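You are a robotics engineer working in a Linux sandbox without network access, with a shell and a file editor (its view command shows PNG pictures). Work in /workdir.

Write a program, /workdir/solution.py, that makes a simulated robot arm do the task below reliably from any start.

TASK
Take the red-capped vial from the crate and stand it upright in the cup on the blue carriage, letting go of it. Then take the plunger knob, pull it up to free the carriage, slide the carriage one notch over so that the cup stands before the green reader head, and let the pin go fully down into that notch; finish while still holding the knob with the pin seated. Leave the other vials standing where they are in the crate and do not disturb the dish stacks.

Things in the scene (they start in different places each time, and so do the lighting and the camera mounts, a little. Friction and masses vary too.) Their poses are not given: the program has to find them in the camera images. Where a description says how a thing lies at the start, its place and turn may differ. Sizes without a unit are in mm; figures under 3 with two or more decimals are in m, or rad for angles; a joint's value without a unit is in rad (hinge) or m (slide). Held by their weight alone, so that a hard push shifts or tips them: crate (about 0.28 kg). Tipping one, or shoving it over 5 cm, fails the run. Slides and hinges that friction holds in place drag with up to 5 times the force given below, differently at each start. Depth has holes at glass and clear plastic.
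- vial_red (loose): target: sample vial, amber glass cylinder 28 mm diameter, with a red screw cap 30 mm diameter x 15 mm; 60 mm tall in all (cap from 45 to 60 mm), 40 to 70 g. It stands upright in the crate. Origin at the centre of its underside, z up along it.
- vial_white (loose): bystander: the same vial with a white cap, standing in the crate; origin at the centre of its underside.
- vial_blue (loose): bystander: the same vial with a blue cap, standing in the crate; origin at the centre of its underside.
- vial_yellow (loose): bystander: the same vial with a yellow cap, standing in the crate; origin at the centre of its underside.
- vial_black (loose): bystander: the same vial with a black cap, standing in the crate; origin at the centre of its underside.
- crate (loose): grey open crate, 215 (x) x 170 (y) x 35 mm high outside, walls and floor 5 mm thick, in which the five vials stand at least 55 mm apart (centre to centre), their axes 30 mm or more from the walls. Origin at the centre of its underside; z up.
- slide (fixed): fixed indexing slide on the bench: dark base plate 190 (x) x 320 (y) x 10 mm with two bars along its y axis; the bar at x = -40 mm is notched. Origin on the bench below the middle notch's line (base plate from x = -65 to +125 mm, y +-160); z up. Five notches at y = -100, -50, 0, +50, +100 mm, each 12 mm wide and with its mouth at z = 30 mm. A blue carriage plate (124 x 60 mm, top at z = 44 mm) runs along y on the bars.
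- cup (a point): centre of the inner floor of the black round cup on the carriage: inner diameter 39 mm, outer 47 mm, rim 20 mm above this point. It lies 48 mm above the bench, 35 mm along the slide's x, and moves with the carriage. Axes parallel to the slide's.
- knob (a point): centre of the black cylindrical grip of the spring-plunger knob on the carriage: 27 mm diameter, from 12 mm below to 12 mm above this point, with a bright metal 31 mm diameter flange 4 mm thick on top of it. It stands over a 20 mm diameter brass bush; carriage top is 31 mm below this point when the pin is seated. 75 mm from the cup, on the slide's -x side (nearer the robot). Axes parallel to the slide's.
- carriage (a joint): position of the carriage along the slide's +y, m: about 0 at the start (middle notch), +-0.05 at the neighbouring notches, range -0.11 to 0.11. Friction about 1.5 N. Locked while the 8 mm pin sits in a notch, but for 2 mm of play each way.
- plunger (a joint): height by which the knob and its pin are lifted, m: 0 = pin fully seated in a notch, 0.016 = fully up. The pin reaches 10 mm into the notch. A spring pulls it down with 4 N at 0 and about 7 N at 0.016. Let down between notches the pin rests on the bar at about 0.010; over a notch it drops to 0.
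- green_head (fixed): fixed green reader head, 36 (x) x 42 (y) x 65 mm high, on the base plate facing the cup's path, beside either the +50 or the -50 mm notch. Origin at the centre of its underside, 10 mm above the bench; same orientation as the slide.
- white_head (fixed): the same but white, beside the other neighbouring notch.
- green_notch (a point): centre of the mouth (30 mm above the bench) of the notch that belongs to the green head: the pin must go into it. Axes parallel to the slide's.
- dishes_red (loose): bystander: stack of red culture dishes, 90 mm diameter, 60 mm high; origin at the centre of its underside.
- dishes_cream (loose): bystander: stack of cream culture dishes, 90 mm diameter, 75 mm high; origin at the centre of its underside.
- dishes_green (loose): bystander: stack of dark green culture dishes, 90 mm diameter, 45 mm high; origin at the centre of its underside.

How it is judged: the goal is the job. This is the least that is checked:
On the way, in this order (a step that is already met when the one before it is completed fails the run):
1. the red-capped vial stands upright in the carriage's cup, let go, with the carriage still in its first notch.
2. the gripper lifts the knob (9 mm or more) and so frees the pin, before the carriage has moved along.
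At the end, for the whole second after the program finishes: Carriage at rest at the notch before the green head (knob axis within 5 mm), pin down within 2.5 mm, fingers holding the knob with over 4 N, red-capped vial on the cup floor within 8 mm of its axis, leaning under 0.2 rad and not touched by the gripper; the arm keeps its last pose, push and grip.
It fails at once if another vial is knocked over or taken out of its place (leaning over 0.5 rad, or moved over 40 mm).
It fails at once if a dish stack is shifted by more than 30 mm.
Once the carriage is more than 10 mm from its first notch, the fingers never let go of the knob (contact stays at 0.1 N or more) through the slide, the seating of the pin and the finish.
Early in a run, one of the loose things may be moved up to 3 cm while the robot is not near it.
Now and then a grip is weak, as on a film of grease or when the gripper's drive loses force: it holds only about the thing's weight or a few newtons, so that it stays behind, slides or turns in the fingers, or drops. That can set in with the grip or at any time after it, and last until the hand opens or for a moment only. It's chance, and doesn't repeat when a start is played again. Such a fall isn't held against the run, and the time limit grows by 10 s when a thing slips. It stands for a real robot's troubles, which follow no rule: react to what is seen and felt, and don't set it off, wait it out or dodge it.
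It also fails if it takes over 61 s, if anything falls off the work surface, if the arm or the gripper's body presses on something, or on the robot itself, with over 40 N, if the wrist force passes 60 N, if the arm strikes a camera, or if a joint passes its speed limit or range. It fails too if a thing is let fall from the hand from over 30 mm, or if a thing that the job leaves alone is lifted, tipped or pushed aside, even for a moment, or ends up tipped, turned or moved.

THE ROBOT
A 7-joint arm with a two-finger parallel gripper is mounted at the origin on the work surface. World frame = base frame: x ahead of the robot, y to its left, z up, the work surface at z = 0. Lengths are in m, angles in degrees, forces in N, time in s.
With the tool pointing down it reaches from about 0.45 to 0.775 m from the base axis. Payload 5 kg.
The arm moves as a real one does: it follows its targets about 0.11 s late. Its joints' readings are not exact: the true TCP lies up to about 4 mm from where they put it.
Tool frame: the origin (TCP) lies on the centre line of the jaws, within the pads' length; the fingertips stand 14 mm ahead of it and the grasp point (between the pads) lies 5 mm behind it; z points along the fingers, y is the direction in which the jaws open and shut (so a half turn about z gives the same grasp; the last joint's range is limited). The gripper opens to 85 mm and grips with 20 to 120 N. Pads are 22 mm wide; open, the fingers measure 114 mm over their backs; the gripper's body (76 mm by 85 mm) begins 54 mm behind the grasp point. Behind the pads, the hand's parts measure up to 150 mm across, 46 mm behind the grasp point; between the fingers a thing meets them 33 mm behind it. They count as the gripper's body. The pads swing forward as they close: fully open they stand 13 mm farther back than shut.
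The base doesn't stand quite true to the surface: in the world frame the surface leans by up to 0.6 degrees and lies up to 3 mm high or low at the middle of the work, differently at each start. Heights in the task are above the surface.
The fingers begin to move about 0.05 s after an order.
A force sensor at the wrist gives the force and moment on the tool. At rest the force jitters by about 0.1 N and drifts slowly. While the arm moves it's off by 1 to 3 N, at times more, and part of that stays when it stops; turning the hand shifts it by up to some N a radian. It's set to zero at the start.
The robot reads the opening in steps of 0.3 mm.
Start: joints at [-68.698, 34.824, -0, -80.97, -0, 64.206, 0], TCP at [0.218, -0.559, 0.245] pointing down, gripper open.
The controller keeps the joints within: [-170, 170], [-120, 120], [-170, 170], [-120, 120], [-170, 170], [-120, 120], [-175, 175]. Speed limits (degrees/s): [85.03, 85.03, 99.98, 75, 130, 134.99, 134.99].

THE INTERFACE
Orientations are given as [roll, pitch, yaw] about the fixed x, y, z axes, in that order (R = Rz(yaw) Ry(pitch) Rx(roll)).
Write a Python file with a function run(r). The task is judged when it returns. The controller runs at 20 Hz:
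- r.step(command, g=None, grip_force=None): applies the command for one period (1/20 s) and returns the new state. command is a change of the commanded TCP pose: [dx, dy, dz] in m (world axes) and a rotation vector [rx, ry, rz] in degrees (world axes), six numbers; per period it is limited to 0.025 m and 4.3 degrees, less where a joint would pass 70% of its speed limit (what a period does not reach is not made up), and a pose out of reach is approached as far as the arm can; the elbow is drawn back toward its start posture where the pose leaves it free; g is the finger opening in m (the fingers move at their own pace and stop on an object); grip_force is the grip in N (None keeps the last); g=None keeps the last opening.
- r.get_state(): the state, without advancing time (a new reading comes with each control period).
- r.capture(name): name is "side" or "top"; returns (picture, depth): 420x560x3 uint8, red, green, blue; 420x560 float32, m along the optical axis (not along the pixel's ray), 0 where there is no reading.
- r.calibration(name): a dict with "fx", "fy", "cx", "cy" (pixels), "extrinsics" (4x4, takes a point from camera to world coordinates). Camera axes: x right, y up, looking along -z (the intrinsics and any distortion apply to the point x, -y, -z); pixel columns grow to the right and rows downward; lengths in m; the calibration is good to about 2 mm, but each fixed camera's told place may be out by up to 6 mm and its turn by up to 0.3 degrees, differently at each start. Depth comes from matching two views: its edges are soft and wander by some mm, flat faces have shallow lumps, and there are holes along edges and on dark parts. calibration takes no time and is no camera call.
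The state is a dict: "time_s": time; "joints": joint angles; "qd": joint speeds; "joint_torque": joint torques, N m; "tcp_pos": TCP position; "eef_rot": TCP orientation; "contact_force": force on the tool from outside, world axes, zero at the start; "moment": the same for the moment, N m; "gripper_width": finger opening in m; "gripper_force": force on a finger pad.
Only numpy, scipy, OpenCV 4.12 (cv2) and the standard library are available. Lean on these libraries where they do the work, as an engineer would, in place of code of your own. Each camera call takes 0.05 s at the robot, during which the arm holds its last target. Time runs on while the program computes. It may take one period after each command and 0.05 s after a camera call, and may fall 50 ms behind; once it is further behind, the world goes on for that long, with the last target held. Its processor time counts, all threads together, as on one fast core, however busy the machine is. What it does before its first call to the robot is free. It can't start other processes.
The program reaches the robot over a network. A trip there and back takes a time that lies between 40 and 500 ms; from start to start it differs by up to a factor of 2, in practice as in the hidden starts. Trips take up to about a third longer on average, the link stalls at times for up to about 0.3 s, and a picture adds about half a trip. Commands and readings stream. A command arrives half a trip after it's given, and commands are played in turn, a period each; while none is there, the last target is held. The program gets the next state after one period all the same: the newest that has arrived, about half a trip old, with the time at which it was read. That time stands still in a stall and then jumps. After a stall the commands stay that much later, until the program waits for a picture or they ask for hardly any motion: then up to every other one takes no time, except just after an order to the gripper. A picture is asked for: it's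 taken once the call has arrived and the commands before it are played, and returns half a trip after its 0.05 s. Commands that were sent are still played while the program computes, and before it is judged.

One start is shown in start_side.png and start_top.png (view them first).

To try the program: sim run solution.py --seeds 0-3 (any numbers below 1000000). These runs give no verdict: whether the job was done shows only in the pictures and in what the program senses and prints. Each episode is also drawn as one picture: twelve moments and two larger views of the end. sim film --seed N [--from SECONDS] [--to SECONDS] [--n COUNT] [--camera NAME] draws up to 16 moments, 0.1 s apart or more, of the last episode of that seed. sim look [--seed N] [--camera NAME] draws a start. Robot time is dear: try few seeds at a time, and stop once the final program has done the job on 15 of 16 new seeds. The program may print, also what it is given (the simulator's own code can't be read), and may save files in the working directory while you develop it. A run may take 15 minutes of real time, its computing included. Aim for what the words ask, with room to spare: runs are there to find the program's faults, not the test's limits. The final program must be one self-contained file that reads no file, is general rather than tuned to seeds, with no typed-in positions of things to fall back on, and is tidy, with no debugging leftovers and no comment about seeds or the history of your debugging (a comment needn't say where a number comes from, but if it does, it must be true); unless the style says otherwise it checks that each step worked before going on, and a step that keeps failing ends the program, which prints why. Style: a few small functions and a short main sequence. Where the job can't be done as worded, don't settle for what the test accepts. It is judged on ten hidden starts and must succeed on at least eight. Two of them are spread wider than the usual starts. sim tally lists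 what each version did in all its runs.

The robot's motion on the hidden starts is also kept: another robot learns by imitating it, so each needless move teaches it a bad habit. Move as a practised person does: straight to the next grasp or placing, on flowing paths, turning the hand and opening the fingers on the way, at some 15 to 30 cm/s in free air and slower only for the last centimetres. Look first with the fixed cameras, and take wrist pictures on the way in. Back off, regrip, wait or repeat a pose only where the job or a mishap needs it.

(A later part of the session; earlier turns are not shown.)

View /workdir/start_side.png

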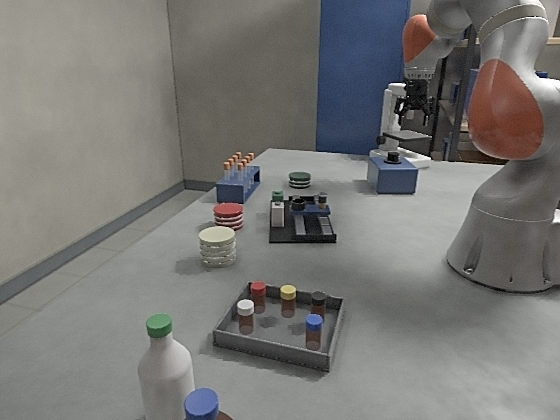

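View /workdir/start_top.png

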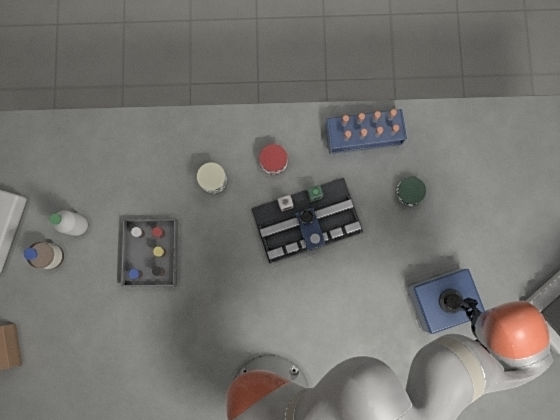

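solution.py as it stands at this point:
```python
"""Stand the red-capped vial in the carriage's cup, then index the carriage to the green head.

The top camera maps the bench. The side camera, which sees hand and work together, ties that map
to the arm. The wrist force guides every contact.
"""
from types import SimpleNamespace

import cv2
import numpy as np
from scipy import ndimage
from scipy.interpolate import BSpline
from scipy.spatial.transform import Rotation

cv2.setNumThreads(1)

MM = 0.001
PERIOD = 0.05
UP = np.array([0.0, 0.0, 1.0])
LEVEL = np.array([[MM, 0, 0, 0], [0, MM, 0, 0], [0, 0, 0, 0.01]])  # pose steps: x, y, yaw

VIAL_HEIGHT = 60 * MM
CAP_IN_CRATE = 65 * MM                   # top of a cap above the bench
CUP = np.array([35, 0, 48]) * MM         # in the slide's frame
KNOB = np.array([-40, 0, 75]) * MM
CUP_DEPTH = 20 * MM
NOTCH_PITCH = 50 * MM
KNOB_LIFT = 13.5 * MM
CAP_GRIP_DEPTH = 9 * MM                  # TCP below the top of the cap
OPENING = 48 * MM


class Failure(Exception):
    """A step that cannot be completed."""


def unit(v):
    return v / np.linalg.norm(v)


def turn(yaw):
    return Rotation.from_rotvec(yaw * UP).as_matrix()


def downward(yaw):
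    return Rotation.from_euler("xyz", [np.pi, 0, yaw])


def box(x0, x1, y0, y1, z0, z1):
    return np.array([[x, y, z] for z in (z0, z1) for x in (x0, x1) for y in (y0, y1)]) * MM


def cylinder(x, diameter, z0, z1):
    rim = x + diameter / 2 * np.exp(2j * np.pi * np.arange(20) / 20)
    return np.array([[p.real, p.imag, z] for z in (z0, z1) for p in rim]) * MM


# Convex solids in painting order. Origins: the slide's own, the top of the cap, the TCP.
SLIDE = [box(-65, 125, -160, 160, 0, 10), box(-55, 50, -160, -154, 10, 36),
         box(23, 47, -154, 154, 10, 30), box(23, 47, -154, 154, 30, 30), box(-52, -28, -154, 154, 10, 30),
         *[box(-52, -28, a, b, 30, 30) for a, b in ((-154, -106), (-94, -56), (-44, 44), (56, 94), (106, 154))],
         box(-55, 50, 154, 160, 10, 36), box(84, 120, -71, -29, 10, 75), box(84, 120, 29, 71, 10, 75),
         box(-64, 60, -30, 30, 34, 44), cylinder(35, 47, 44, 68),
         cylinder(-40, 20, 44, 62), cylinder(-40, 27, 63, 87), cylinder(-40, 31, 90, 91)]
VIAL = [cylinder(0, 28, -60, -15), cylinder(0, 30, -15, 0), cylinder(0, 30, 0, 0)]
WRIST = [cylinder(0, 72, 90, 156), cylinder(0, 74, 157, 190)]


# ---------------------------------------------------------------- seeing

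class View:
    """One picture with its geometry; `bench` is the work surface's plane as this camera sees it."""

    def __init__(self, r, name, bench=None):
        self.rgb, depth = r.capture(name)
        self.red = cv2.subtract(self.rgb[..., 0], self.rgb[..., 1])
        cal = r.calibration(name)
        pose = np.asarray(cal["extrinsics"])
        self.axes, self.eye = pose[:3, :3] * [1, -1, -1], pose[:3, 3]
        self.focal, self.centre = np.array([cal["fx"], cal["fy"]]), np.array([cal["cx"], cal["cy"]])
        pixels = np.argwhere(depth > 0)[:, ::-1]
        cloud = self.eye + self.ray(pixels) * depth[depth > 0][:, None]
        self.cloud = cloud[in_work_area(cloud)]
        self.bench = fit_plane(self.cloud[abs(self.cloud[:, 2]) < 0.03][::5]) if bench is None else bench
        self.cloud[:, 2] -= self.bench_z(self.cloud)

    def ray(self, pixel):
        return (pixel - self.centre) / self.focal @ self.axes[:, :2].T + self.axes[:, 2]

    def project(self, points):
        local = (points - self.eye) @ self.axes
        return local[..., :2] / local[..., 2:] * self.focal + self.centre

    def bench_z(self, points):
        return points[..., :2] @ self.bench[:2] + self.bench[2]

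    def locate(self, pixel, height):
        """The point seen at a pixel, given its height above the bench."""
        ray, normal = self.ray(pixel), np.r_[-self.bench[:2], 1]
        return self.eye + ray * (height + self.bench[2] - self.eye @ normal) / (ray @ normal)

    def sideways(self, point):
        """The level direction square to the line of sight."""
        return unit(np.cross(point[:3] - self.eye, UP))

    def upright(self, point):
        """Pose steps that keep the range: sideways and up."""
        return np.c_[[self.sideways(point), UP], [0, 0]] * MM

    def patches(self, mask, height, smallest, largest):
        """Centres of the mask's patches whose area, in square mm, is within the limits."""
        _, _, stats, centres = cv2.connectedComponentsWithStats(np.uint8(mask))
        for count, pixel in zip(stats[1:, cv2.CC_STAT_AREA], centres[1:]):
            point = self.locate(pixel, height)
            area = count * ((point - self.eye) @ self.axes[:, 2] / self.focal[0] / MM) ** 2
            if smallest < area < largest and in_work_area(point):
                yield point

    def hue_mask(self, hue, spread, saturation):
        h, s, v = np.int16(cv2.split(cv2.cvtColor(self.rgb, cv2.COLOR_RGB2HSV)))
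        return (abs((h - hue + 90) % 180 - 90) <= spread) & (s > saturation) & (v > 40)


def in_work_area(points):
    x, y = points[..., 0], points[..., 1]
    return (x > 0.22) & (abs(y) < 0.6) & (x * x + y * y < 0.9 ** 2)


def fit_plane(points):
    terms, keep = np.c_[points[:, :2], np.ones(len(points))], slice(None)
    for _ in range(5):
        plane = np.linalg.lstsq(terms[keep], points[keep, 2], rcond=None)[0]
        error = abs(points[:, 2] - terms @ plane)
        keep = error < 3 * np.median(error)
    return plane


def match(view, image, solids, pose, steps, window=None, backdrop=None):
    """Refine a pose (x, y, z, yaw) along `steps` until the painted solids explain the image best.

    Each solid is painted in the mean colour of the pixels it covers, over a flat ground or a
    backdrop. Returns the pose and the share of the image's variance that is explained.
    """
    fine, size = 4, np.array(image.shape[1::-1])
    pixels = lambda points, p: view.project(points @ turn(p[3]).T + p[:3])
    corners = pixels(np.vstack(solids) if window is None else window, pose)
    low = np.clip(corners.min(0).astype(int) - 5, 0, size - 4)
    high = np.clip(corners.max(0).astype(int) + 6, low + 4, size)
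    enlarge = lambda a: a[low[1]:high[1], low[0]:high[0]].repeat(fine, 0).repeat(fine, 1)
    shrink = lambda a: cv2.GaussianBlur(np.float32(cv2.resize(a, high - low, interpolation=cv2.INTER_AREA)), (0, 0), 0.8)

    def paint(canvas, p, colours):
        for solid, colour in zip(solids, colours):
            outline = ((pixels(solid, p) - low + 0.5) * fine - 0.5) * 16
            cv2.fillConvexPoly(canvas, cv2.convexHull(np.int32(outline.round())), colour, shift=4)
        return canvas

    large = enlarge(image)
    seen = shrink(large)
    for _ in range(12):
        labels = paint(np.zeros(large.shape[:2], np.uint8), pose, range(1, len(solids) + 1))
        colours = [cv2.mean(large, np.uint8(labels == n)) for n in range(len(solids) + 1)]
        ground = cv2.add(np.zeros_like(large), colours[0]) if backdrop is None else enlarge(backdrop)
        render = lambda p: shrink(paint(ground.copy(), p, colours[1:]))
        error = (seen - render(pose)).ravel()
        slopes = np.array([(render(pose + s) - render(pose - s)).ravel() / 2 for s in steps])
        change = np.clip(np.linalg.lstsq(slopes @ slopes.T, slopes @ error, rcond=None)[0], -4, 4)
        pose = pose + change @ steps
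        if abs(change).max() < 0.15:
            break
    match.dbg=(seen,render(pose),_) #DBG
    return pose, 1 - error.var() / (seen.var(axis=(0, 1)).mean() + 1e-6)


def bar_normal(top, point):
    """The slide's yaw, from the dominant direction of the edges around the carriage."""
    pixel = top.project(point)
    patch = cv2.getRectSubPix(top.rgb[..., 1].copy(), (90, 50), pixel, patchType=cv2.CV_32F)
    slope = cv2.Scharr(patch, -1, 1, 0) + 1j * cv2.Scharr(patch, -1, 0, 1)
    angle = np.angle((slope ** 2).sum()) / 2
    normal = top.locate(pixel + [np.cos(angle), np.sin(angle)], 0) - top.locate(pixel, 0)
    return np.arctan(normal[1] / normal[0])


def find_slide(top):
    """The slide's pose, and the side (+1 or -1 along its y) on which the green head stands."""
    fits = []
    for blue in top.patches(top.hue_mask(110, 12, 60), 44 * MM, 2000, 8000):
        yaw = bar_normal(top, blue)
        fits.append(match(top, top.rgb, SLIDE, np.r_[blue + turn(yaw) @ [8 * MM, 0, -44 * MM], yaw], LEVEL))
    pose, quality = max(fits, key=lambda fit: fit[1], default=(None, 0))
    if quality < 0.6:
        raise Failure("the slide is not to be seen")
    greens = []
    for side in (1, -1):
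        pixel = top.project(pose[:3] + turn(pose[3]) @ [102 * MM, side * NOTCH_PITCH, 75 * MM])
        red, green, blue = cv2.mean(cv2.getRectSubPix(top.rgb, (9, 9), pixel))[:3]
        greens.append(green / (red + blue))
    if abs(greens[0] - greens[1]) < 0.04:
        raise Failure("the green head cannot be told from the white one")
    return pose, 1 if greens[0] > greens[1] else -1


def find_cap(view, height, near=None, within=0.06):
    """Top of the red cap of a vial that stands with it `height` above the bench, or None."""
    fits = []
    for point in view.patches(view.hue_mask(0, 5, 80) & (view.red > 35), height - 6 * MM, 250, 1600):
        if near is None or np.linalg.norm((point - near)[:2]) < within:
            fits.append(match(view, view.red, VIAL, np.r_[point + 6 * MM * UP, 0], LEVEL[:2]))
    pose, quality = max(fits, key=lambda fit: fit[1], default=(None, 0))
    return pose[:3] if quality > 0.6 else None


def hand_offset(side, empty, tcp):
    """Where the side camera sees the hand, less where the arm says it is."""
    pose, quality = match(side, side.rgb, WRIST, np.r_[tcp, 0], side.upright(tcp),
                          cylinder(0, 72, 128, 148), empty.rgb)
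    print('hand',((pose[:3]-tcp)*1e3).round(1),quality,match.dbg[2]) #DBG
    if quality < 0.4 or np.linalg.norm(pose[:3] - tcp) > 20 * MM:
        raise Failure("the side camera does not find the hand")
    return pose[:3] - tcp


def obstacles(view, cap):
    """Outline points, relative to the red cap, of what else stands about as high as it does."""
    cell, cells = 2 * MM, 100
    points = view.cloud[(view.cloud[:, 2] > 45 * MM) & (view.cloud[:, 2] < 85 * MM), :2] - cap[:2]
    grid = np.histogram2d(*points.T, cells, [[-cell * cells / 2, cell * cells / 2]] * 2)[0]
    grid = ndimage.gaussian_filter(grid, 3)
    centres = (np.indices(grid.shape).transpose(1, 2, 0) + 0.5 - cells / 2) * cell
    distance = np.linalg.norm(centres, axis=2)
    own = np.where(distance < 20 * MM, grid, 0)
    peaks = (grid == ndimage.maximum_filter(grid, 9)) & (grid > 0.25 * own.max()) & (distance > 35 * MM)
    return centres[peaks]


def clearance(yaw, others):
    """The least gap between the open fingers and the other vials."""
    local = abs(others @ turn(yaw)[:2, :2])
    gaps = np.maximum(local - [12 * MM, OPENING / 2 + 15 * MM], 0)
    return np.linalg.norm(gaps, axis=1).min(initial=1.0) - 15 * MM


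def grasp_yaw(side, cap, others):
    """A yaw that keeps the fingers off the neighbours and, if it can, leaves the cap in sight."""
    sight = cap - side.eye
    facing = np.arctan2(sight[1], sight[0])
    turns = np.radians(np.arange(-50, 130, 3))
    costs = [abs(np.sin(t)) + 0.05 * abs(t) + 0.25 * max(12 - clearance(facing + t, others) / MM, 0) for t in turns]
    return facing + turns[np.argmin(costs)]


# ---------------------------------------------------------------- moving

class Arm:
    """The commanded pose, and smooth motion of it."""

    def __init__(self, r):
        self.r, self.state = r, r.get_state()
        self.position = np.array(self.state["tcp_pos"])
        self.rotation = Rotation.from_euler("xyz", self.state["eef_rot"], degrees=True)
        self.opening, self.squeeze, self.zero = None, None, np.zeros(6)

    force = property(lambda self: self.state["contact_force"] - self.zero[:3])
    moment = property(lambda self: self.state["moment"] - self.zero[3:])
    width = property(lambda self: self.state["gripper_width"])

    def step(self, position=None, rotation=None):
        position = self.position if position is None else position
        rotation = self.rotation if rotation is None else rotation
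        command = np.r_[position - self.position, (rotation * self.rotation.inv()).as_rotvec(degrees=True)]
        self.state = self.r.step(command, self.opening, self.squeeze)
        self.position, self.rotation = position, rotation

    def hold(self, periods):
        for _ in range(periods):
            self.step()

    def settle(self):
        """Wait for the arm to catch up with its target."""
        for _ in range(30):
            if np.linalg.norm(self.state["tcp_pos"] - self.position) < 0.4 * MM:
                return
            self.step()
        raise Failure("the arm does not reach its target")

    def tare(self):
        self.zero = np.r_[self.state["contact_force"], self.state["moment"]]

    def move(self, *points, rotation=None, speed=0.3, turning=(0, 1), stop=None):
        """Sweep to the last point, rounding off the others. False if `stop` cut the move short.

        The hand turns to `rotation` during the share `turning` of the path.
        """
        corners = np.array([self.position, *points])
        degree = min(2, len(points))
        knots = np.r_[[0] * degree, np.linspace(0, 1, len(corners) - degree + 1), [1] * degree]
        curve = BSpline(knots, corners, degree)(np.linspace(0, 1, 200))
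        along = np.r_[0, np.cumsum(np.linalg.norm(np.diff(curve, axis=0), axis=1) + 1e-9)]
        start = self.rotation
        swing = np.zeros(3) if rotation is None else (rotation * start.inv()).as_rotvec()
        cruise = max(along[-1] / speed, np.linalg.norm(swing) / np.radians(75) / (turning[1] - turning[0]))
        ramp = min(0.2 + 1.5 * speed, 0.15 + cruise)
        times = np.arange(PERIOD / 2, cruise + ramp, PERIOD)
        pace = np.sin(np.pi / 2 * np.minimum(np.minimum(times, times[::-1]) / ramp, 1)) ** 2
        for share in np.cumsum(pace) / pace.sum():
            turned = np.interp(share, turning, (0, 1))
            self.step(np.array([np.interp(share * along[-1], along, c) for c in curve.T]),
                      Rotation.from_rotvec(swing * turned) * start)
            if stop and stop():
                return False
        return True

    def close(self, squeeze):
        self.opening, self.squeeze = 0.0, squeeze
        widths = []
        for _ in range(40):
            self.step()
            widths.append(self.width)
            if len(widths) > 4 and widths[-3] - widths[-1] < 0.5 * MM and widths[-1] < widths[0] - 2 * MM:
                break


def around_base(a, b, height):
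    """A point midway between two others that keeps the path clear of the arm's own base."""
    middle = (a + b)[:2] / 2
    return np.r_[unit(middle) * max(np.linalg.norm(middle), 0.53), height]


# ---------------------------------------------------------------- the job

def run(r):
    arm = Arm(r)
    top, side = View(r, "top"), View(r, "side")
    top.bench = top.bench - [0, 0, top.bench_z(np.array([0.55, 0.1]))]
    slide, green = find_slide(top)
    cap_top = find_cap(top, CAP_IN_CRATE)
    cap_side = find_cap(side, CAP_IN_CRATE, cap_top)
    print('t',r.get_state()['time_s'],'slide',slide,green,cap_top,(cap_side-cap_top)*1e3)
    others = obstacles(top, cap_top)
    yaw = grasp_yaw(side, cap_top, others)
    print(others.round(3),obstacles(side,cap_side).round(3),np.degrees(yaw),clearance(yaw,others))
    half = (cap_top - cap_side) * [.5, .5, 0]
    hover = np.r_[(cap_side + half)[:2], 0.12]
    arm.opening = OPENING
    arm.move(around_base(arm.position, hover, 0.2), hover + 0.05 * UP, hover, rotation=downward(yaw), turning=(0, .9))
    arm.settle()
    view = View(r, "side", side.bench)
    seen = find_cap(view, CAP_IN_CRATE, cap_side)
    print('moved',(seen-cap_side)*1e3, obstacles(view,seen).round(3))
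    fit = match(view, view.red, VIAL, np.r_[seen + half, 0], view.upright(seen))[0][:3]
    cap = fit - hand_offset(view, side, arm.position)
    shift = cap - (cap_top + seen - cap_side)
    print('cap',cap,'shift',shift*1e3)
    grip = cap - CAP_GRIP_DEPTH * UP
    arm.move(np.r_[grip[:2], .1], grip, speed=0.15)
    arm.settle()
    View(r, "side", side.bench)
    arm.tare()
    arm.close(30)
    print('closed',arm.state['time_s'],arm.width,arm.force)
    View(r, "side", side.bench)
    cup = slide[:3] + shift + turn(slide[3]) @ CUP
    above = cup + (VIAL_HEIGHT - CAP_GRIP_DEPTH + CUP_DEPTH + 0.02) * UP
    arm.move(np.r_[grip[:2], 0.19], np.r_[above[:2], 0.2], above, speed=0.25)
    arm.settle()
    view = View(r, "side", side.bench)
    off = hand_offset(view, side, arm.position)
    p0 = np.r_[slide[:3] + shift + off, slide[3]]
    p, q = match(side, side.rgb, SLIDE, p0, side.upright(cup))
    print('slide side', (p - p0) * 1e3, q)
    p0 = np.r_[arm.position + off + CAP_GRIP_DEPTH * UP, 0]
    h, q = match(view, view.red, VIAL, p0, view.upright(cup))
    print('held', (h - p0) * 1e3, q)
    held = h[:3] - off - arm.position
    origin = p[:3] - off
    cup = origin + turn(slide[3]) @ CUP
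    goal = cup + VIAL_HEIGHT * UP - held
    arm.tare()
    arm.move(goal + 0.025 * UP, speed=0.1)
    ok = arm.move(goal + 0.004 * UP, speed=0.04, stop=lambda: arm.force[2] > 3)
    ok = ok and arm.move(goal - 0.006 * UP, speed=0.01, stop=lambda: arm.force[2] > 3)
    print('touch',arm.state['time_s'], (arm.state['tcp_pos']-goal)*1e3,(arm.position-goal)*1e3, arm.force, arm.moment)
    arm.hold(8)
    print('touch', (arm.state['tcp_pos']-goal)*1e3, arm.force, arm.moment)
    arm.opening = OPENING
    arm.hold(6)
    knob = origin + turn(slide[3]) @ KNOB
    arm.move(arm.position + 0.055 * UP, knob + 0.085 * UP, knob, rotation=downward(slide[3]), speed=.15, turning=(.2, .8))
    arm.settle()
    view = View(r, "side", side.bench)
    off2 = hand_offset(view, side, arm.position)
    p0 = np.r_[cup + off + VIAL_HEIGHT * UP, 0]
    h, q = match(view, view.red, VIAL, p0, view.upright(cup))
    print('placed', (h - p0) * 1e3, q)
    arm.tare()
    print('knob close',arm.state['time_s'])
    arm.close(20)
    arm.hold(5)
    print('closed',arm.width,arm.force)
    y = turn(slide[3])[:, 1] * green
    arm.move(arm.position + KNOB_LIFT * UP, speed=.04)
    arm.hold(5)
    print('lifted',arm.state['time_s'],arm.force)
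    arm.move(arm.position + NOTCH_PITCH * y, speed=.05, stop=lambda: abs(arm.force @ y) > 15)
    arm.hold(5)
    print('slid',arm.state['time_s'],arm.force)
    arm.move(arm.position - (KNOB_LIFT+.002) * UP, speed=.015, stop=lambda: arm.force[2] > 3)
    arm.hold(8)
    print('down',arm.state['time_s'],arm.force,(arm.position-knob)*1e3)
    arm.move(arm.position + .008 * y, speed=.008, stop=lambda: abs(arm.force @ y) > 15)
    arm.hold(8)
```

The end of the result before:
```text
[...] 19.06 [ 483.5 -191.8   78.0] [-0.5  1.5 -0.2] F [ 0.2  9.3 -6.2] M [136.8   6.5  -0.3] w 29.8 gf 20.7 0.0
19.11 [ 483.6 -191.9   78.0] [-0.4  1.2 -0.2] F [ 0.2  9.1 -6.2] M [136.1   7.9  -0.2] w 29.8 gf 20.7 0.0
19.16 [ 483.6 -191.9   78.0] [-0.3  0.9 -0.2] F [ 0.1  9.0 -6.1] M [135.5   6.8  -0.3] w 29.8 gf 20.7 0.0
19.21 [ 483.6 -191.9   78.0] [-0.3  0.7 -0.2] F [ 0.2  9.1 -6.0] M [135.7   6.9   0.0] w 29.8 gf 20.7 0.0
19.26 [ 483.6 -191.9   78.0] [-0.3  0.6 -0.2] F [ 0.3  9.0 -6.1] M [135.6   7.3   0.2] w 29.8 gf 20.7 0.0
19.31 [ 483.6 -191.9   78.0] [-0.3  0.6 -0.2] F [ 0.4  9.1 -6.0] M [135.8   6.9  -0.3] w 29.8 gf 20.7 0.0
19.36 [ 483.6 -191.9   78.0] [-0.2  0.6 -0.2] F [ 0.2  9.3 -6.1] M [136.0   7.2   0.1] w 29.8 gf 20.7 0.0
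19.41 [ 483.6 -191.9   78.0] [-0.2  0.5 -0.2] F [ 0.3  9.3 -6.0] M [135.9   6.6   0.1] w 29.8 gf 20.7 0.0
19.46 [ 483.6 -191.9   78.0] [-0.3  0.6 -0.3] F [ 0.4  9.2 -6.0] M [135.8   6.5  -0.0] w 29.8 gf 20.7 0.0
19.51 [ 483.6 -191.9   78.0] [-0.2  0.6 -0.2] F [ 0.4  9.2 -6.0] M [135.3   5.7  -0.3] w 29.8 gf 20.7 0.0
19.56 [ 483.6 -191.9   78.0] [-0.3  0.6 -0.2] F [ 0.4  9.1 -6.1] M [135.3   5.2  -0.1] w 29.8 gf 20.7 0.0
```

```bash
cd /workdir; cat > t2.py <<'E'
from solution import *
import pickle,sys
np.set_printoptions(precision=1,suppress=True,linewidth=200)
class F:
    def __init__(s,p,cal): s.p=p;s.cal=cal
    def capture(s,n): return s.p[1]
    def calibration(s,n): return s.cal[n]
def show(w=750,h=200):
    A,B,_=match.dbg;A=np.atleast_3d(A)*np.ones(3);B=np.atleast_3d(B)*np.ones(3);return cv2.resize(np.hstack([A,B,128+A-B]).clip(0,255).astype('u1')[...,::-1],(w,h),interpolation=cv2.INTER_CUBIC)
if __name__=='__main__':
  R=[];Z=[]
  for k in sys.argv[1:]:
    log,pics,cal=pickle.load(open('data/r%s.pkl'%k,'rb'))
    side=View(F(pics[1],cal),'side');O=[]
    for p in pics[2:]:
        v=View(F(p,cal),'side',side.bench);off=hand_offset(v,side,p[2]);O.append(show())
        c=v.cloud.copy();c[:,2]+=v.bench_z(c);q=c-(p[2]+off);s=v.sideways(p[2]);a=np.cross(UP,s)
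        out=[]
        for z0,z1 in((110,130),(130,150),(160,175),(175,195)):
            m=(abs(q@s)<.02)&(abs(q@a)<.08)&(q[:,2]>z0*MM)&(q[:,2]<z1*MM)
            e=q[m]@a+np.sqrt(.036**2-(q[m]@s)**2);out.append((m.sum().item(),round(np.median(e).item()*1e3,1),round(e.std().item()*1e3,1)))
        print('   ',out)
        u,w=v.project(p[2]).astype(int);Z.append(cv2.resize(v.rgb[w-40:w+40,u-30:u+30,::-1],None,fx=6,fy=6,interpolation=cv2.INTER_CUBIC))
    R.append(np.vstack(O))
  cv2.imwrite('pics/a.png',np.hstack(R));cv2.imwrite('pics/b.png',np.vstack([np.hstack(Z[:5]),np.hstack(Z[5:])]))
E
python3 t2.py 321087 318063
```

View /workdir/pics/a.png

View /workdir/pics/b.png

```text
hand [0.  0.  3.6] 0.83841205 2
    [(188, -4.8, 2.0), (191, -3.2, 1.8), (124, -12.9, 2.6), (192, -18.1, 1.9)]
hand [-0.  -0.   3.4] 0.78405124 2
    [(158, -4.1, 2.1), (161, -4.0, 2.0), (100, -11.8, 2.7), (169, -18.0, 1.8)]
hand [0.1 0.  3.4] 0.7892642 2
    [(153, -4.4, 1.8), (170, -4.3, 2.3), (102, -13.4, 3.0), (168, -18.6, 1.8)]
hand [2.1 0.5 2.9] 0.90294623 2
    [(80, -0.9, 2.9), (79, -1.0, 3.3), (62, -15.2, 3.0), (91, -18.1, 2.7)]
hand [1.4 0.2 4. ] 0.8565284 2
    [(84, -2.5, 2.7), (81, -4.2, 2.1), (58, -15.0, 3.1), (89, -17.8, 2.8)]
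hand [1.3 0.5 5.2] 0.65909183 3
    [(149, -1.0, 2.2), (184, -0.1, 2.4), (141, -7.2, 3.0), (219, -13.6, 1.6)]
hand [1.7 0.7 5. ] 0.65870595 2
    [(183, -1.0, 1.7), (173, 0.5, 1.8), (111, -8.0, 2.9), (195, -14.2, 2.2)]
hand [1.8 0.7 5. ] 0.6608006 3
    [(112, -0.9, 1.4), (193, 0.4, 1.8), (133, -6.7, 3.4), (188, -13.7, 2.8)]
hand [1.6 0.4 7.3] 0.72242516 11
    [(43, 2.0, 4.3), (71, 2.7, 5.0), (75, -7.7, 3.4), (105, -11.4, 2.4)]
hand [1.3 0.2 8. ] 0.70409256 3
    [(87, 4.7, 2.2), (83, 3.6, 2.2), (63, -4.7, 3.3), (91, -10.9, 2.7)]
```

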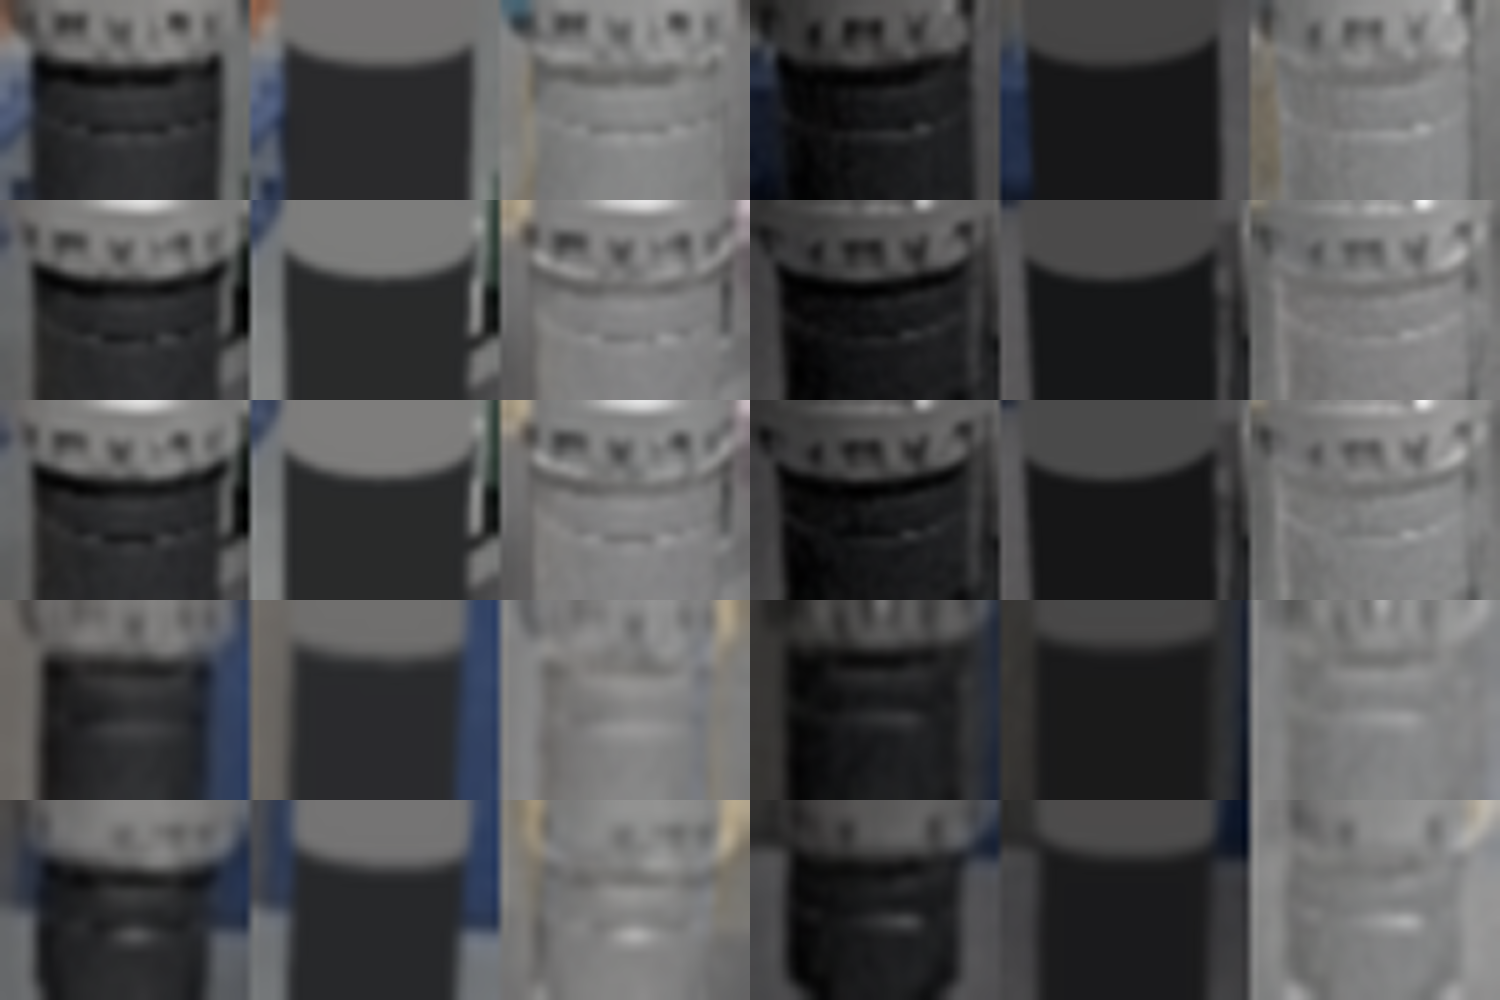

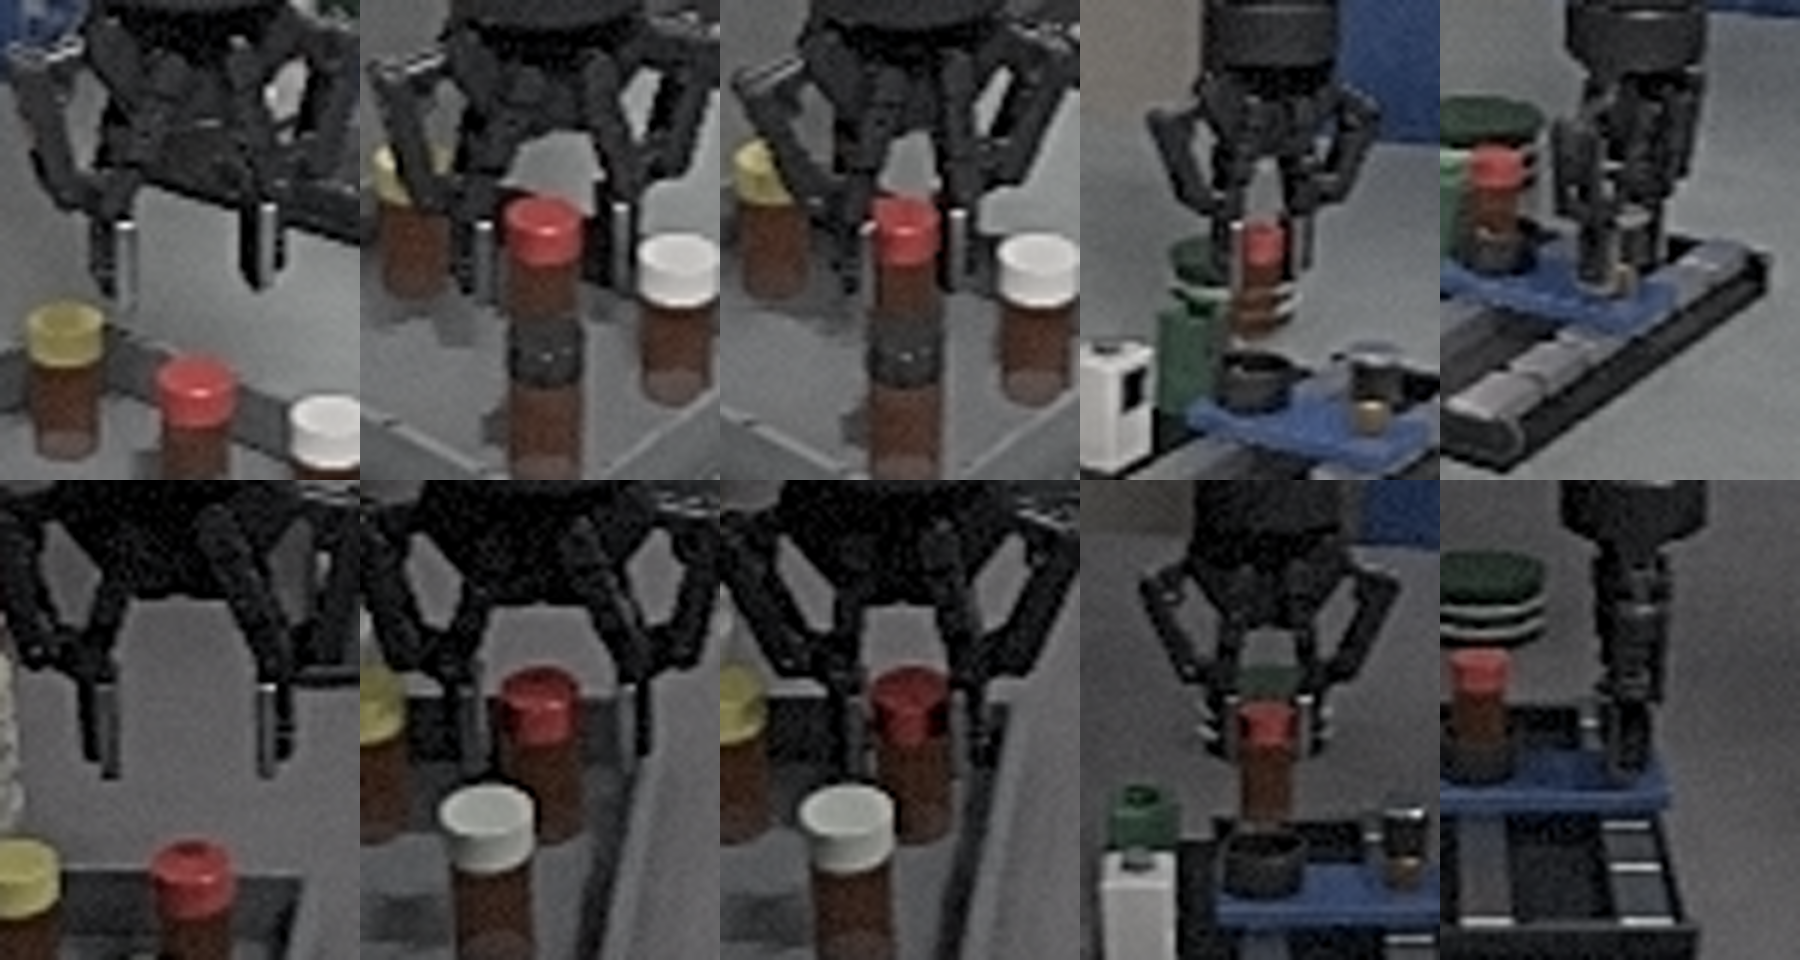

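```bash
cd /workdir; python3 - <<'E'
s=open('solution.py').read()
def rep(a,b):
    global s
    assert s.count(a)==1,a
    s=s.replace(a,b)
def between(a,b,new):
    global s
    i=s.index(a);j=s.index(b,i) if b else len(s)
    s=s[:i]+new+s[j:]
rep('''class Failure(Exception):
    """A step that cannot be completed."""
''','''class Failure(Exception):
    """A step that cannot be completed."""


class Mishap(Exception):
    """A step that went wrong and is worth another try."""
''')
rep("OPENING = 48 * MM\n","""OPENING = 48 * MM
HELD_WIDTH = 24 * MM                     # fingers closer than this hold nothing
KNOB_WIDTH = 30.3 * MM                   # the opening at which both pads touch the flange
TOUCH = 2.5                              # N
BLOCKED = 16.0                           # N, about twice the most that the carriage drags
""")
between("    def sideways(","    def patches",'''    def forward(self, point):
        """The level direction from the camera toward a point."""
        return unit((point - self.eye) * [1, 1, 0])

    def at_range_of(self, point, reference):
        """The point moved along its line of sight to the level range of another."""
        forward = self.forward(reference)
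        return self.eye + (point - self.eye) * ((reference - self.eye) @ forward) / ((point - self.eye) @ forward)

    def upright(self, point):
        """Pose steps that keep the level range: sideways and up."""
        return np.c_[[np.cross(self.forward(point), UP), UP], [0, 0]] * MM

''')
rep('''        self.cloud[:, 2] -= self.bench_z(self.cloud)
''','''        self.heights = self.cloud[:, 2] - self.bench_z(self.cloud)
''')
between("def find_cap(","def obstacles",'''def find_cap(view, height, near=None, within=0.05):
    """Top of the red cap of an upright vial, taken to be `height` above the bench, or None."""
    fits = []
    for point in view.patches(view.hue_mask(0, 5, 80) & (view.red > 35), height - 6 * MM, 250, 1600):
        if near is None or np.linalg.norm(np.cross(unit(point - view.eye), near - view.eye)) < within:
            fits.append(match(view, view.red, VIAL, np.r_[point + 6 * MM * UP, 0], LEVEL[:2]))
    pose, quality = max(fits, key=lambda fit: fit[1], default=(None, 0))
    return pose[:3] if quality > 0.6 else None


def hand_offset(side, empty, tcp):
    """Where the side camera sees the hand, less where the arm says it is.

    The outline of the hand's dark collar gives its direction, and the depth on it gives its range.
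    """
    pose, quality = match(side, side.rgb, WRIST, np.r_[tcp, 0], side.upright(tcp),
                          cylinder(0, 72, 128, 146), empty.rgb)
    collar, forward = pose[:3] + 130 * MM * UP, side.forward(tcp)
    along, across, up = ((side.cloud - collar) @ np.array([forward, np.cross(forward, UP), UP]).T).T
    face = (abs(along + COLLAR_RADIUS) < 25 * MM) & (abs(across) < 22 * MM) & (abs(up) < 20 * MM)
    if quality < 0.3 or face.sum() < 10:
        raise Failure("the side camera does not find the hand")
    beyond = np.median(along[face] + np.sqrt(COLLAR_RADIUS ** 2 - across[face] ** 2))
    print('  hand',((pose[:3]-tcp)*1e3).round(1),round(beyond*1e3,1),round(quality,2),face.sum()) #DBG
    return pose[:3] - tcp + side.at_range_of(collar, collar + beyond * forward) - collar


''')
rep("WRIST = [cylinder(0, 72, 90, 156), cylinder(0, 74, 157, 190)]","WRIST = [cylinder(0, 72, 90, 158), cylinder(0, 74, 159, 190)]\nCOLLAR_RADIUS = 37.5 * MM")
rep('''    points = view.cloud[(view.cloud[:, 2] > 45 * MM) & (view.cloud[:, 2] < 85 * MM), :2] - cap[:2]''','''    points = view.cloud[(view.heights > 45 * MM) & (view.heights < 85 * MM), :2] - cap[:2]''')
between("    def close(","def around_base",'''    def feel(self, target, stop, risky=(), slow=0.008, fast=0.1):
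        """Go straight toward `target`, slowly near it and near the `risky` points. True on contact.

        On contact the target is drawn back to where the arm was when it felt it.
        """
        speed, goal = 0.0, unit(target - self.position)
        while (left := (target - self.position) @ goal) > 1e-6:
            ahead = [(point - self.position) @ goal for point in (*risky, target)]
            free = min(gap for gap in ahead if gap > -4 * MM)
            speed = min(fast, speed + 0.025, slow + 8 * max(free - 3 * MM, 0))
            self.step(self.position + goal * min(speed * PERIOD, left))
            if stop():
                self.step(self.position + goal * ((self.state["tcp_pos"] - self.position) @ goal - 0.1 * MM))
                return True
        return False

    def close(self, squeeze):
        """Shut the fingers and wait until they stop."""
        self.opening, self.squeeze = 0.0, squeeze
        widths = [self.width]
        for _ in range(40):
            self.step()
            widths.append(self.width)
            if self.state["gripper_force"] > squeeze / 2 or len(widths) > 10 and widths[-4] - widths[-1] < 0.5 * MM:
                return

    def release(self):
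        """Open the fingers and wait until they are clear."""
        self.opening = OPENING
        for _ in range(40):
            self.step()
            if self.width > 34 * MM:
                return
        raise Failure("the fingers do not open")

    def turn_to(self, yaw):
        """The downward orientation for a yaw, or its half turn if that suits the last joint better."""
        return downward((yaw + np.radians(100)) % np.pi - np.radians(100))


''')
between("# ---------------------------------------------------------------- the job",None,'''# ---------------------------------------------------------------- the vial

def survey(r):
    """Map the slide and the vial from above, and find the vial in the side picture as well."""
    top, side = View(r, "top"), View(r, "side")
    top.bench[2] -= top.bench_z(np.median(top.cloud[::50], axis=0))  # its depth is too coarse to set the level
    slide, green = find_slide(top)
    cap_top = find_cap(top, CAP_IN_CRATE)
    cap_side = None if cap_top is None else find_cap(side, CAP_IN_CRATE, cap_top)
    if cap_side is None:
        raise Failure("the red cap is not to be seen")
    print('  slide',slide,green,cap_top,(cap_side-cap_top)*1e3) #DBG
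    return SimpleNamespace(side=side, slide=slide, green=green, cap=cap_side, others=obstacles(top, cap_top),
                           side_to_top=cap_top - cap_side)


def look(arm, scene):
    arm.settle()
    return View(arm.r, "side", scene.side.bench)


def pick_vial(arm, scene):
    """Fly to the vial, correct the aim with one side picture, and grip its cap."""
    yaw = grasp_yaw(scene.side, scene.cap, scene.others)
    hover = np.r_[scene.cap[:2], 0.12]
    far = np.linalg.norm(hover - arm.position) > 0.3
    via = [around_base(arm.position, hover, 0.2), hover + 0.05 * UP] if far else []
    arm.opening = OPENING
    arm.move(*via, hover, rotation=downward(yaw), turning=(0, 0.9))
    view = look(arm, scene)
    seen = find_cap(view, CAP_IN_CRATE, scene.cap)
    if seen is None:
        raise Failure("the red cap is not where it was")
    others = obstacles(view, seen)
    print('  moved',(seen-scene.cap)*1e3,'yaw',np.degrees(yaw),clearance(yaw,scene.others),clearance(yaw,others)) #DBG
    if clearance(yaw, others) < 5 * MM:
        yaw = grasp_yaw(view, seen, others)
    offset = hand_offset(view, scene.side, arm.position)
    scene.cap, scene.others, scene.top_to_arm = seen, others, -offset - scene.side_to_top
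    grip = seen - offset - CAP_GRIP_DEPTH * UP
    print('  grip',grip) #DBG
    arm.tare()
    if not arm.move(grip + 0.06 * UP, grip + 0.045 * UP, grip, rotation=downward(yaw), speed=0.15, turning=(0, 0.4),
                    stop=lambda: arm.force[2] > 8):
        arm.move(arm.position + 0.04 * UP)
        raise Mishap("a finger met something on the way down to the vial")
    arm.settle()
    arm.close(20)


def carry_vial(arm, scene):
    """Bring the vial over the cup; return the TCP position at which it will stand on the cup's floor."""
    origin, yaw = scene.slide[:3] + scene.top_to_arm, scene.slide[3]
    cup = origin + turn(yaw) @ CUP
    above = cup + (CUP_DEPTH + VIAL_HEIGHT - CAP_GRIP_DEPTH + 20 * MM) * UP
    sight = scene.side.forward(cup)
    if not arm.move(np.r_[arm.position[:2], 0.19], np.r_[above[:2], 0.2], above, speed=0.28, turning=(0.2, 0.9),
                    rotation=downward(np.arctan2(sight[1], sight[0])), stop=lambda: arm.width < HELD_WIDTH):
        raise Mishap("the vial slipped out of the fingers")
    view = look(arm, scene)
    offset = hand_offset(view, scene.side, arm.position)
    p0=origin+offset #DBG
    origin = match(scene.side, scene.side.rgb, SLIDE, np.r_[origin + offset, yaw], view.upright(cup))[0][:3] - offset
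    scene.cup, scene.knob = origin + turn(yaw) @ CUP, origin + turn(yaw) @ KNOB
    scene.offset = offset
    expected = arm.position + offset + CAP_GRIP_DEPTH * UP
    seen = find_cap(view, expected[2] - view.bench_z(expected), expected)
    if seen is None or arm.width < HELD_WIDTH:
        raise Mishap("the vial is not in the fingers")
    print('  slidefit',(origin+offset-p0)*1e3,'held',(view.at_range_of(seen, expected)-expected)*1e3) #DBG
    return arm.position + scene.cup + offset + VIAL_HEIGHT * UP - view.at_range_of(seen, expected)


def set_down(arm, goal):
    """Lower the vial to the cup's floor and let go. If it meets the rim, shift it away from that side."""
    arm.tare()
    for _ in range(5):
        rim = goal + CUP_DEPTH * UP
        if arm.position[2] > rim[2] + 8 * MM:
            arm.move(rim + 8 * MM * UP, speed=0.1)
        touched = arm.feel(goal - 6 * MM * UP, lambda: arm.force[2] > TOUCH or arm.width < HELD_WIDTH, (rim, goal), slow=0.01)
        print('  touch',arm.state['time_s'],touched,(arm.position-goal)*1e3,arm.force,arm.moment) #DBG
        if arm.position[2] < goal[2] + CUP_DEPTH / 2 or arm.width < HELD_WIDTH:
            return arm.release()
        raise Failure("rim")


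def go_to_knob(arm, scene):
    """Swing over to the knob, and check from there that the vial stands in the cup."""
    arm.move(arm.position + 0.055 * UP, scene.knob + 0.085 * UP, scene.knob, rotation=downward(scene.slide[3]),
             speed=0.15, turning=(0.15, 0.85))
    view = look(arm, scene)
    expected = scene.cup + scene.offset + VIAL_HEIGHT * UP
    seen = find_cap(view, CUP[2] + VIAL_HEIGHT, expected)
    print('  placed',None if seen is None else (view.at_range_of(seen, expected)-expected)*1e3) #DBG
    if seen is None or np.linalg.norm(view.at_range_of(seen, expected) - expected) > 12 * MM:
        raise Mishap("the vial does not stand in the cup")


# ---------------------------------------------------------------- the knob

def grip_knob(arm, way):
    """Close gently on the knob, centring the hand on it as soon as one finger touches."""
    arm.tare()
    centre, arm.squeeze = None, 20
    for opening in np.arange(arm.width - 4 * MM, KNOB_WIDTH - 6 * MM, -1.5 * MM):
        arm.opening = opening
        arm.step(centre)
        if centre is None and abs(arm.force @ way) > 0.7:
            centre = arm.position - way * np.sign(arm.force @ way) * max(arm.width + 0.5 * MM - KNOB_WIDTH, 0) / 2
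            print('  centre',(centre-arm.position)@way*1e3,arm.width,arm.force) #DBG
    arm.close(40)


def lift_knob(arm, way):
    seat = arm.position
    arm.move(seat + KNOB_LIFT * UP, speed=0.05)
    arm.settle()
    print('  lifted',arm.state['time_s'],arm.force,arm.width) #DBG
    return seat


def run(r):
    arm = Arm(r)
    scene = survey(r)
    pick_vial(arm, scene)
    set_down(arm, carry_vial(arm, scene))
    go_to_knob(arm, scene)
    way = turn(scene.slide[3])[:, 1] * scene.green
    grip_knob(arm, way)
    seat = lift_knob(arm, way) + (NOTCH_PITCH + 0.5 * MM) * way
    arm.move(seat + KNOB_LIFT * UP, speed=.08, stop=lambda: -arm.force @ way > BLOCKED)
    print('  slid',arm.state['time_s'],arm.force)
    t = arm.feel(seat - 3 * MM * UP, lambda: arm.force[2] > 0, (seat + 10 * MM * UP, seat))
    print('  down',arm.state['time_s'],t,arm.force,(arm.position-seat)*1e3)
    arm.hold(6)
    print('  end',arm.force,arm.state['gripper_force'])
''')
rep("centre = arm.position - way * np.sign","centre = arm.position + way * np.sign")
open('solution.py','w').write(s)
E
cat solution.py wrap.py > test.py; sim run test.py --seeds 1-6
```

```text
seed 1: ran (18.67 s, 0.07 s of it while the program computed)
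  peaks (forces smoothed over 0.04 s; joint_speed as a share of its limit): {'wrist_N': 33.25, 'joint_speed': 0.53}
  printed:
      slide [ 0.5064 -0.1169 -0.0005  0.2701] -1 [0.5379 0.3275 0.0667] [  5.3594 -14.9842  -6.0704]
      moved [-0.0125  0.2078 -0.0002] yaw -73.24425485036544 0.01198805946540684 0.009702312125979308
      hand [1.4 0.6 3.3] 0.9 0.63 399
      grip [0.5415 0.313  0.0486]
      hand [1.6 0.4 4.7] 1.4 0.76 205
      slidefit [-1.507  -0.3669  1.957 ] held [-1.682  -0.4121 -1.0483]
      touch 10.5583 True [ 0.      0.     -0.9117] [-5.0909  1.2712 30.731 ] [0.2499 1.2283 0.0062]
      placed [-0.0261 -0.0064 -1.0196]
      centre -0.8849999999999949 0.03157 [-1.3072  5.0256  3.1745]
      lifted 14.475 [ 1.697  -1.4584 -7.0949] 0.0287
      slid 15.425 [-0.5286  5.6662 -6.6032]
      down 17.025 True [-5.2279  5.5305 18.6589] [0.     0.     0.3636]
      end [-3.1206  4.3563  4.8212] 41.449527740478516
    LOG 318063
seed 2: ran (18.21 s, 0.07 s of it while the program computed)
  peaks (forces smoothed over 0.04 s; joint_speed as a share of its limit): {'wrist_N': 33.2, 'joint_speed': 0.5}
  printed:
      slide [ 0.4341 -0.2157 -0.002  -0.2467] -1 [0.642  0.2282 0.0677] [-3.566   7.7144 -0.3873]
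      moved [-0.3638  0.3972 -0.0009] yaw -62.594656840476915 0.013760271557373947 0.022605305874826072
      hand [7.4 3.7 3.9] -5.4 0.84 333
      grip [0.6331 0.2278 0.0526]
      hand [10.1  1.6  3.5] -7.1 0.87 165
      slidefit [-1.15  -0.185  0.743] held [ 0.415   0.0703 -0.4716]
      touch 10.5083 True [ 0.      0.     -0.4989] [-4.9906  0.913  30.4456] [ 0.1118  1.0925 -0.02  ]
      placed [ 0.4296  0.0723 -0.5944]
      centre 2.3200000000000065 0.03444 [-1.6326 -3.689   3.1538]
      lifted 13.9667 [ 0.8929  1.0594 -6.5793] 0.028987
      slid 14.9167 [ 0.3199  1.8529 -6.9919]
      down 16.5667 True [-2.4964  3.0476 19.9309] [ 0.      0.     -0.0229]
      end [-0.5732  1.8316  2.7119] 41.52909278869629
    LOG 311556
seed 3: stopped at 16.12 s: the program stopped with an error, or used up its computing time (16.12 s, 0.06 s of it while the program computed)
  peaks (forces smoothed over 0.04 s; joint_speed as a share of its limit): {'wrist_N': 29.85, 'joint_speed': 0.53}
  printed:
    Traceback (most recent call last):
      File "/workdir/test.py", line 532, in run
        try: _run(s)
             ~~~~^^^
      File "/workdir/test.py", line 510, in run
        seat = lift_knob(arm, way) + (NOTCH_PITCH + 0.5 * MM) * way
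               ~~~~~~~~~^^^^^^^^^^
      File "/workdir/test.py", line 497, in lift_knob
        arm.settle()
        ~~~~~~~~~~^^
      File "/workdir/test.py", line 305, in settle
        raise Failure("the arm does not reach its target")
    program.Failure: the arm does not reach its target
      slide [ 0.4222 -0.2285 -0.0006  0.0469] -1 [0.5195 0.3188 0.0648] [-2.5317 11.4477  3.4637]
      moved [ 0.7148 -0.0433  0.0012] yaw -72.75122751102836 0.01208819867264094 0.015624050434998697
      hand [0.4 0.2 7.1] -7.6 0.85 387
      grip [0.5201 0.323  0.0497]
      hand [ 0.1  0.  10.2] -9.3 0.73 172
      slidefit [-1.0791 -0.1885 -1.0895] held [2.524  0.441  0.9566]
      touch 10.95 True [ 0.     0.    -0.096] [-5.1335  0.491  26.517 ] [0.0595 1.0194 0.0001]
      placed [-0.1429 -0.0248 -0.577 ]
      centre 1.602500000000011 0.033005 [-0.4654 -4.7249  2.1224]
    LOG 309984
seed 4: stopped at 8.87 s: the program stopped with an error, or used up its computing time (8.87 s, 0.1 s of it while the program computed)
  peaks (forces smoothed over 0.04 s; joint_speed as a share of its limit): {'wrist_N': 2.57, 'joint_speed': 0.4}
  printed:
    Traceback (most recent call last):
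      File "/workdir/test.py", line 532, in run
        try: _run(s)
             ~~~~^^^
      File "/workdir/test.py", line 506, in run
        set_down(arm, carry_vial(arm, scene))
                      ~~~~~~~~~~^^^^^^^^^^^^
      File "/workdir/test.py", line 448, in carry_vial
        raise Mishap("the vial is not in the fingers")
    program.Mishap: the vial is not in the fingers
      slide [ 0.5195 -0.1192  0.0001 -0.2575] -1 [0.4596 0.3195 0.065 ] [ 5.8185 -6.8385 -6.2749]
      moved [-0.2379 -0.2279  0.0035] yaw -70.70499922103102 0.011834418018362651 0.009380827041552027
      hand [1.5 0.4 0.7] 6.4 0.81 477
      grip [0.462  0.3182 0.0516]
      hand [5.7 1.4 0.5] 10.6 0.68 180
    LOG 314847
seed 5: ran (18.76 s, 0.12 s of it while the program computed)
  peaks (forces smoothed over 0.04 s; joint_speed as a share of its limit): {'wrist_N': 38.21, 'joint_speed': 0.47}
  printed:
      slide [ 0.5752 -0.045  -0.0001 -0.1329] 1 [0.4825 0.2828 0.0678] [-4.1685  6.6167  3.7182]
      moved [-0.0117  0.2408  0.0005] yaw -70.89242769796148 0.035252405381407795 0.026458034362943056
      hand [-0.1 -0.   5.6] -6.5 0.87 390
      grip [0.4804 0.2835 0.0546]
      hand [1.3 0.4 6.1] -11.4 0.88 216
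      slidefit [0.6414 0.2214 2.0389] held [ 0.4181  0.1449 -1.1689]
      touch 10.875 True [ 0.      0.     -3.0391] [-6.0737  0.2428 29.0182] [-0.0743  1.3116 -0.0178]
      placed [ 0.2367  0.0822 -3.1697]
      centre -2.7505000000000024 0.035301 [-0.9447 -6.1123  3.6487]
      lifted 14.5833 [ 2.1471  4.6904 -6.6455] 0.028987
      slid 15.5333 [ 1.0961 -4.988  -7.0327]
      down 17.0833 True [-2.8674 -5.6907 16.9336] [0.     0.     1.0701]
      end [-0.4052 -5.158   1.7541] 41.10815942287445
    LOG 313557
seed 6: stopped at 0.29 s: the program stopped with an error, or used up its computing time (0.29 s)
  peaks (forces smoothed over 0.04 s; joint_speed as a share of its limit): {'wrist_N': 0.03, 'joint_speed': 0.0}
  printed:
    Traceback (most recent call last):
      File "/workdir/test.py", line 532, in run
        try: _run(s)
             ~~~~^^^
      File "/workdir/test.py", line 504, in run
        scene = survey(r)
      File "/workdir/test.py", line 386, in survey
        slide, green = find_slide(top)
                       ~~~~~~~~~~^^^^^
      File "/workdir/test.py", line 206, in find_slide
        raise Failure("the slide is not to be seen")
    program.Failure: the slide is not to be seen
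    LOG 353076
seed 1 drawn, picture: /workdir/pics/film_15_1.png
seed 2 drawn, picture: /workdir/pics/film_15_2.png
seed 3 drawn, picture: /workdir/pics/film_15_3.png
seed 4 drawn, picture: /workdir/pics/film_15_4.png
seed 5 drawn, picture: /workdir/pics/film_15_5.png
6 run
```

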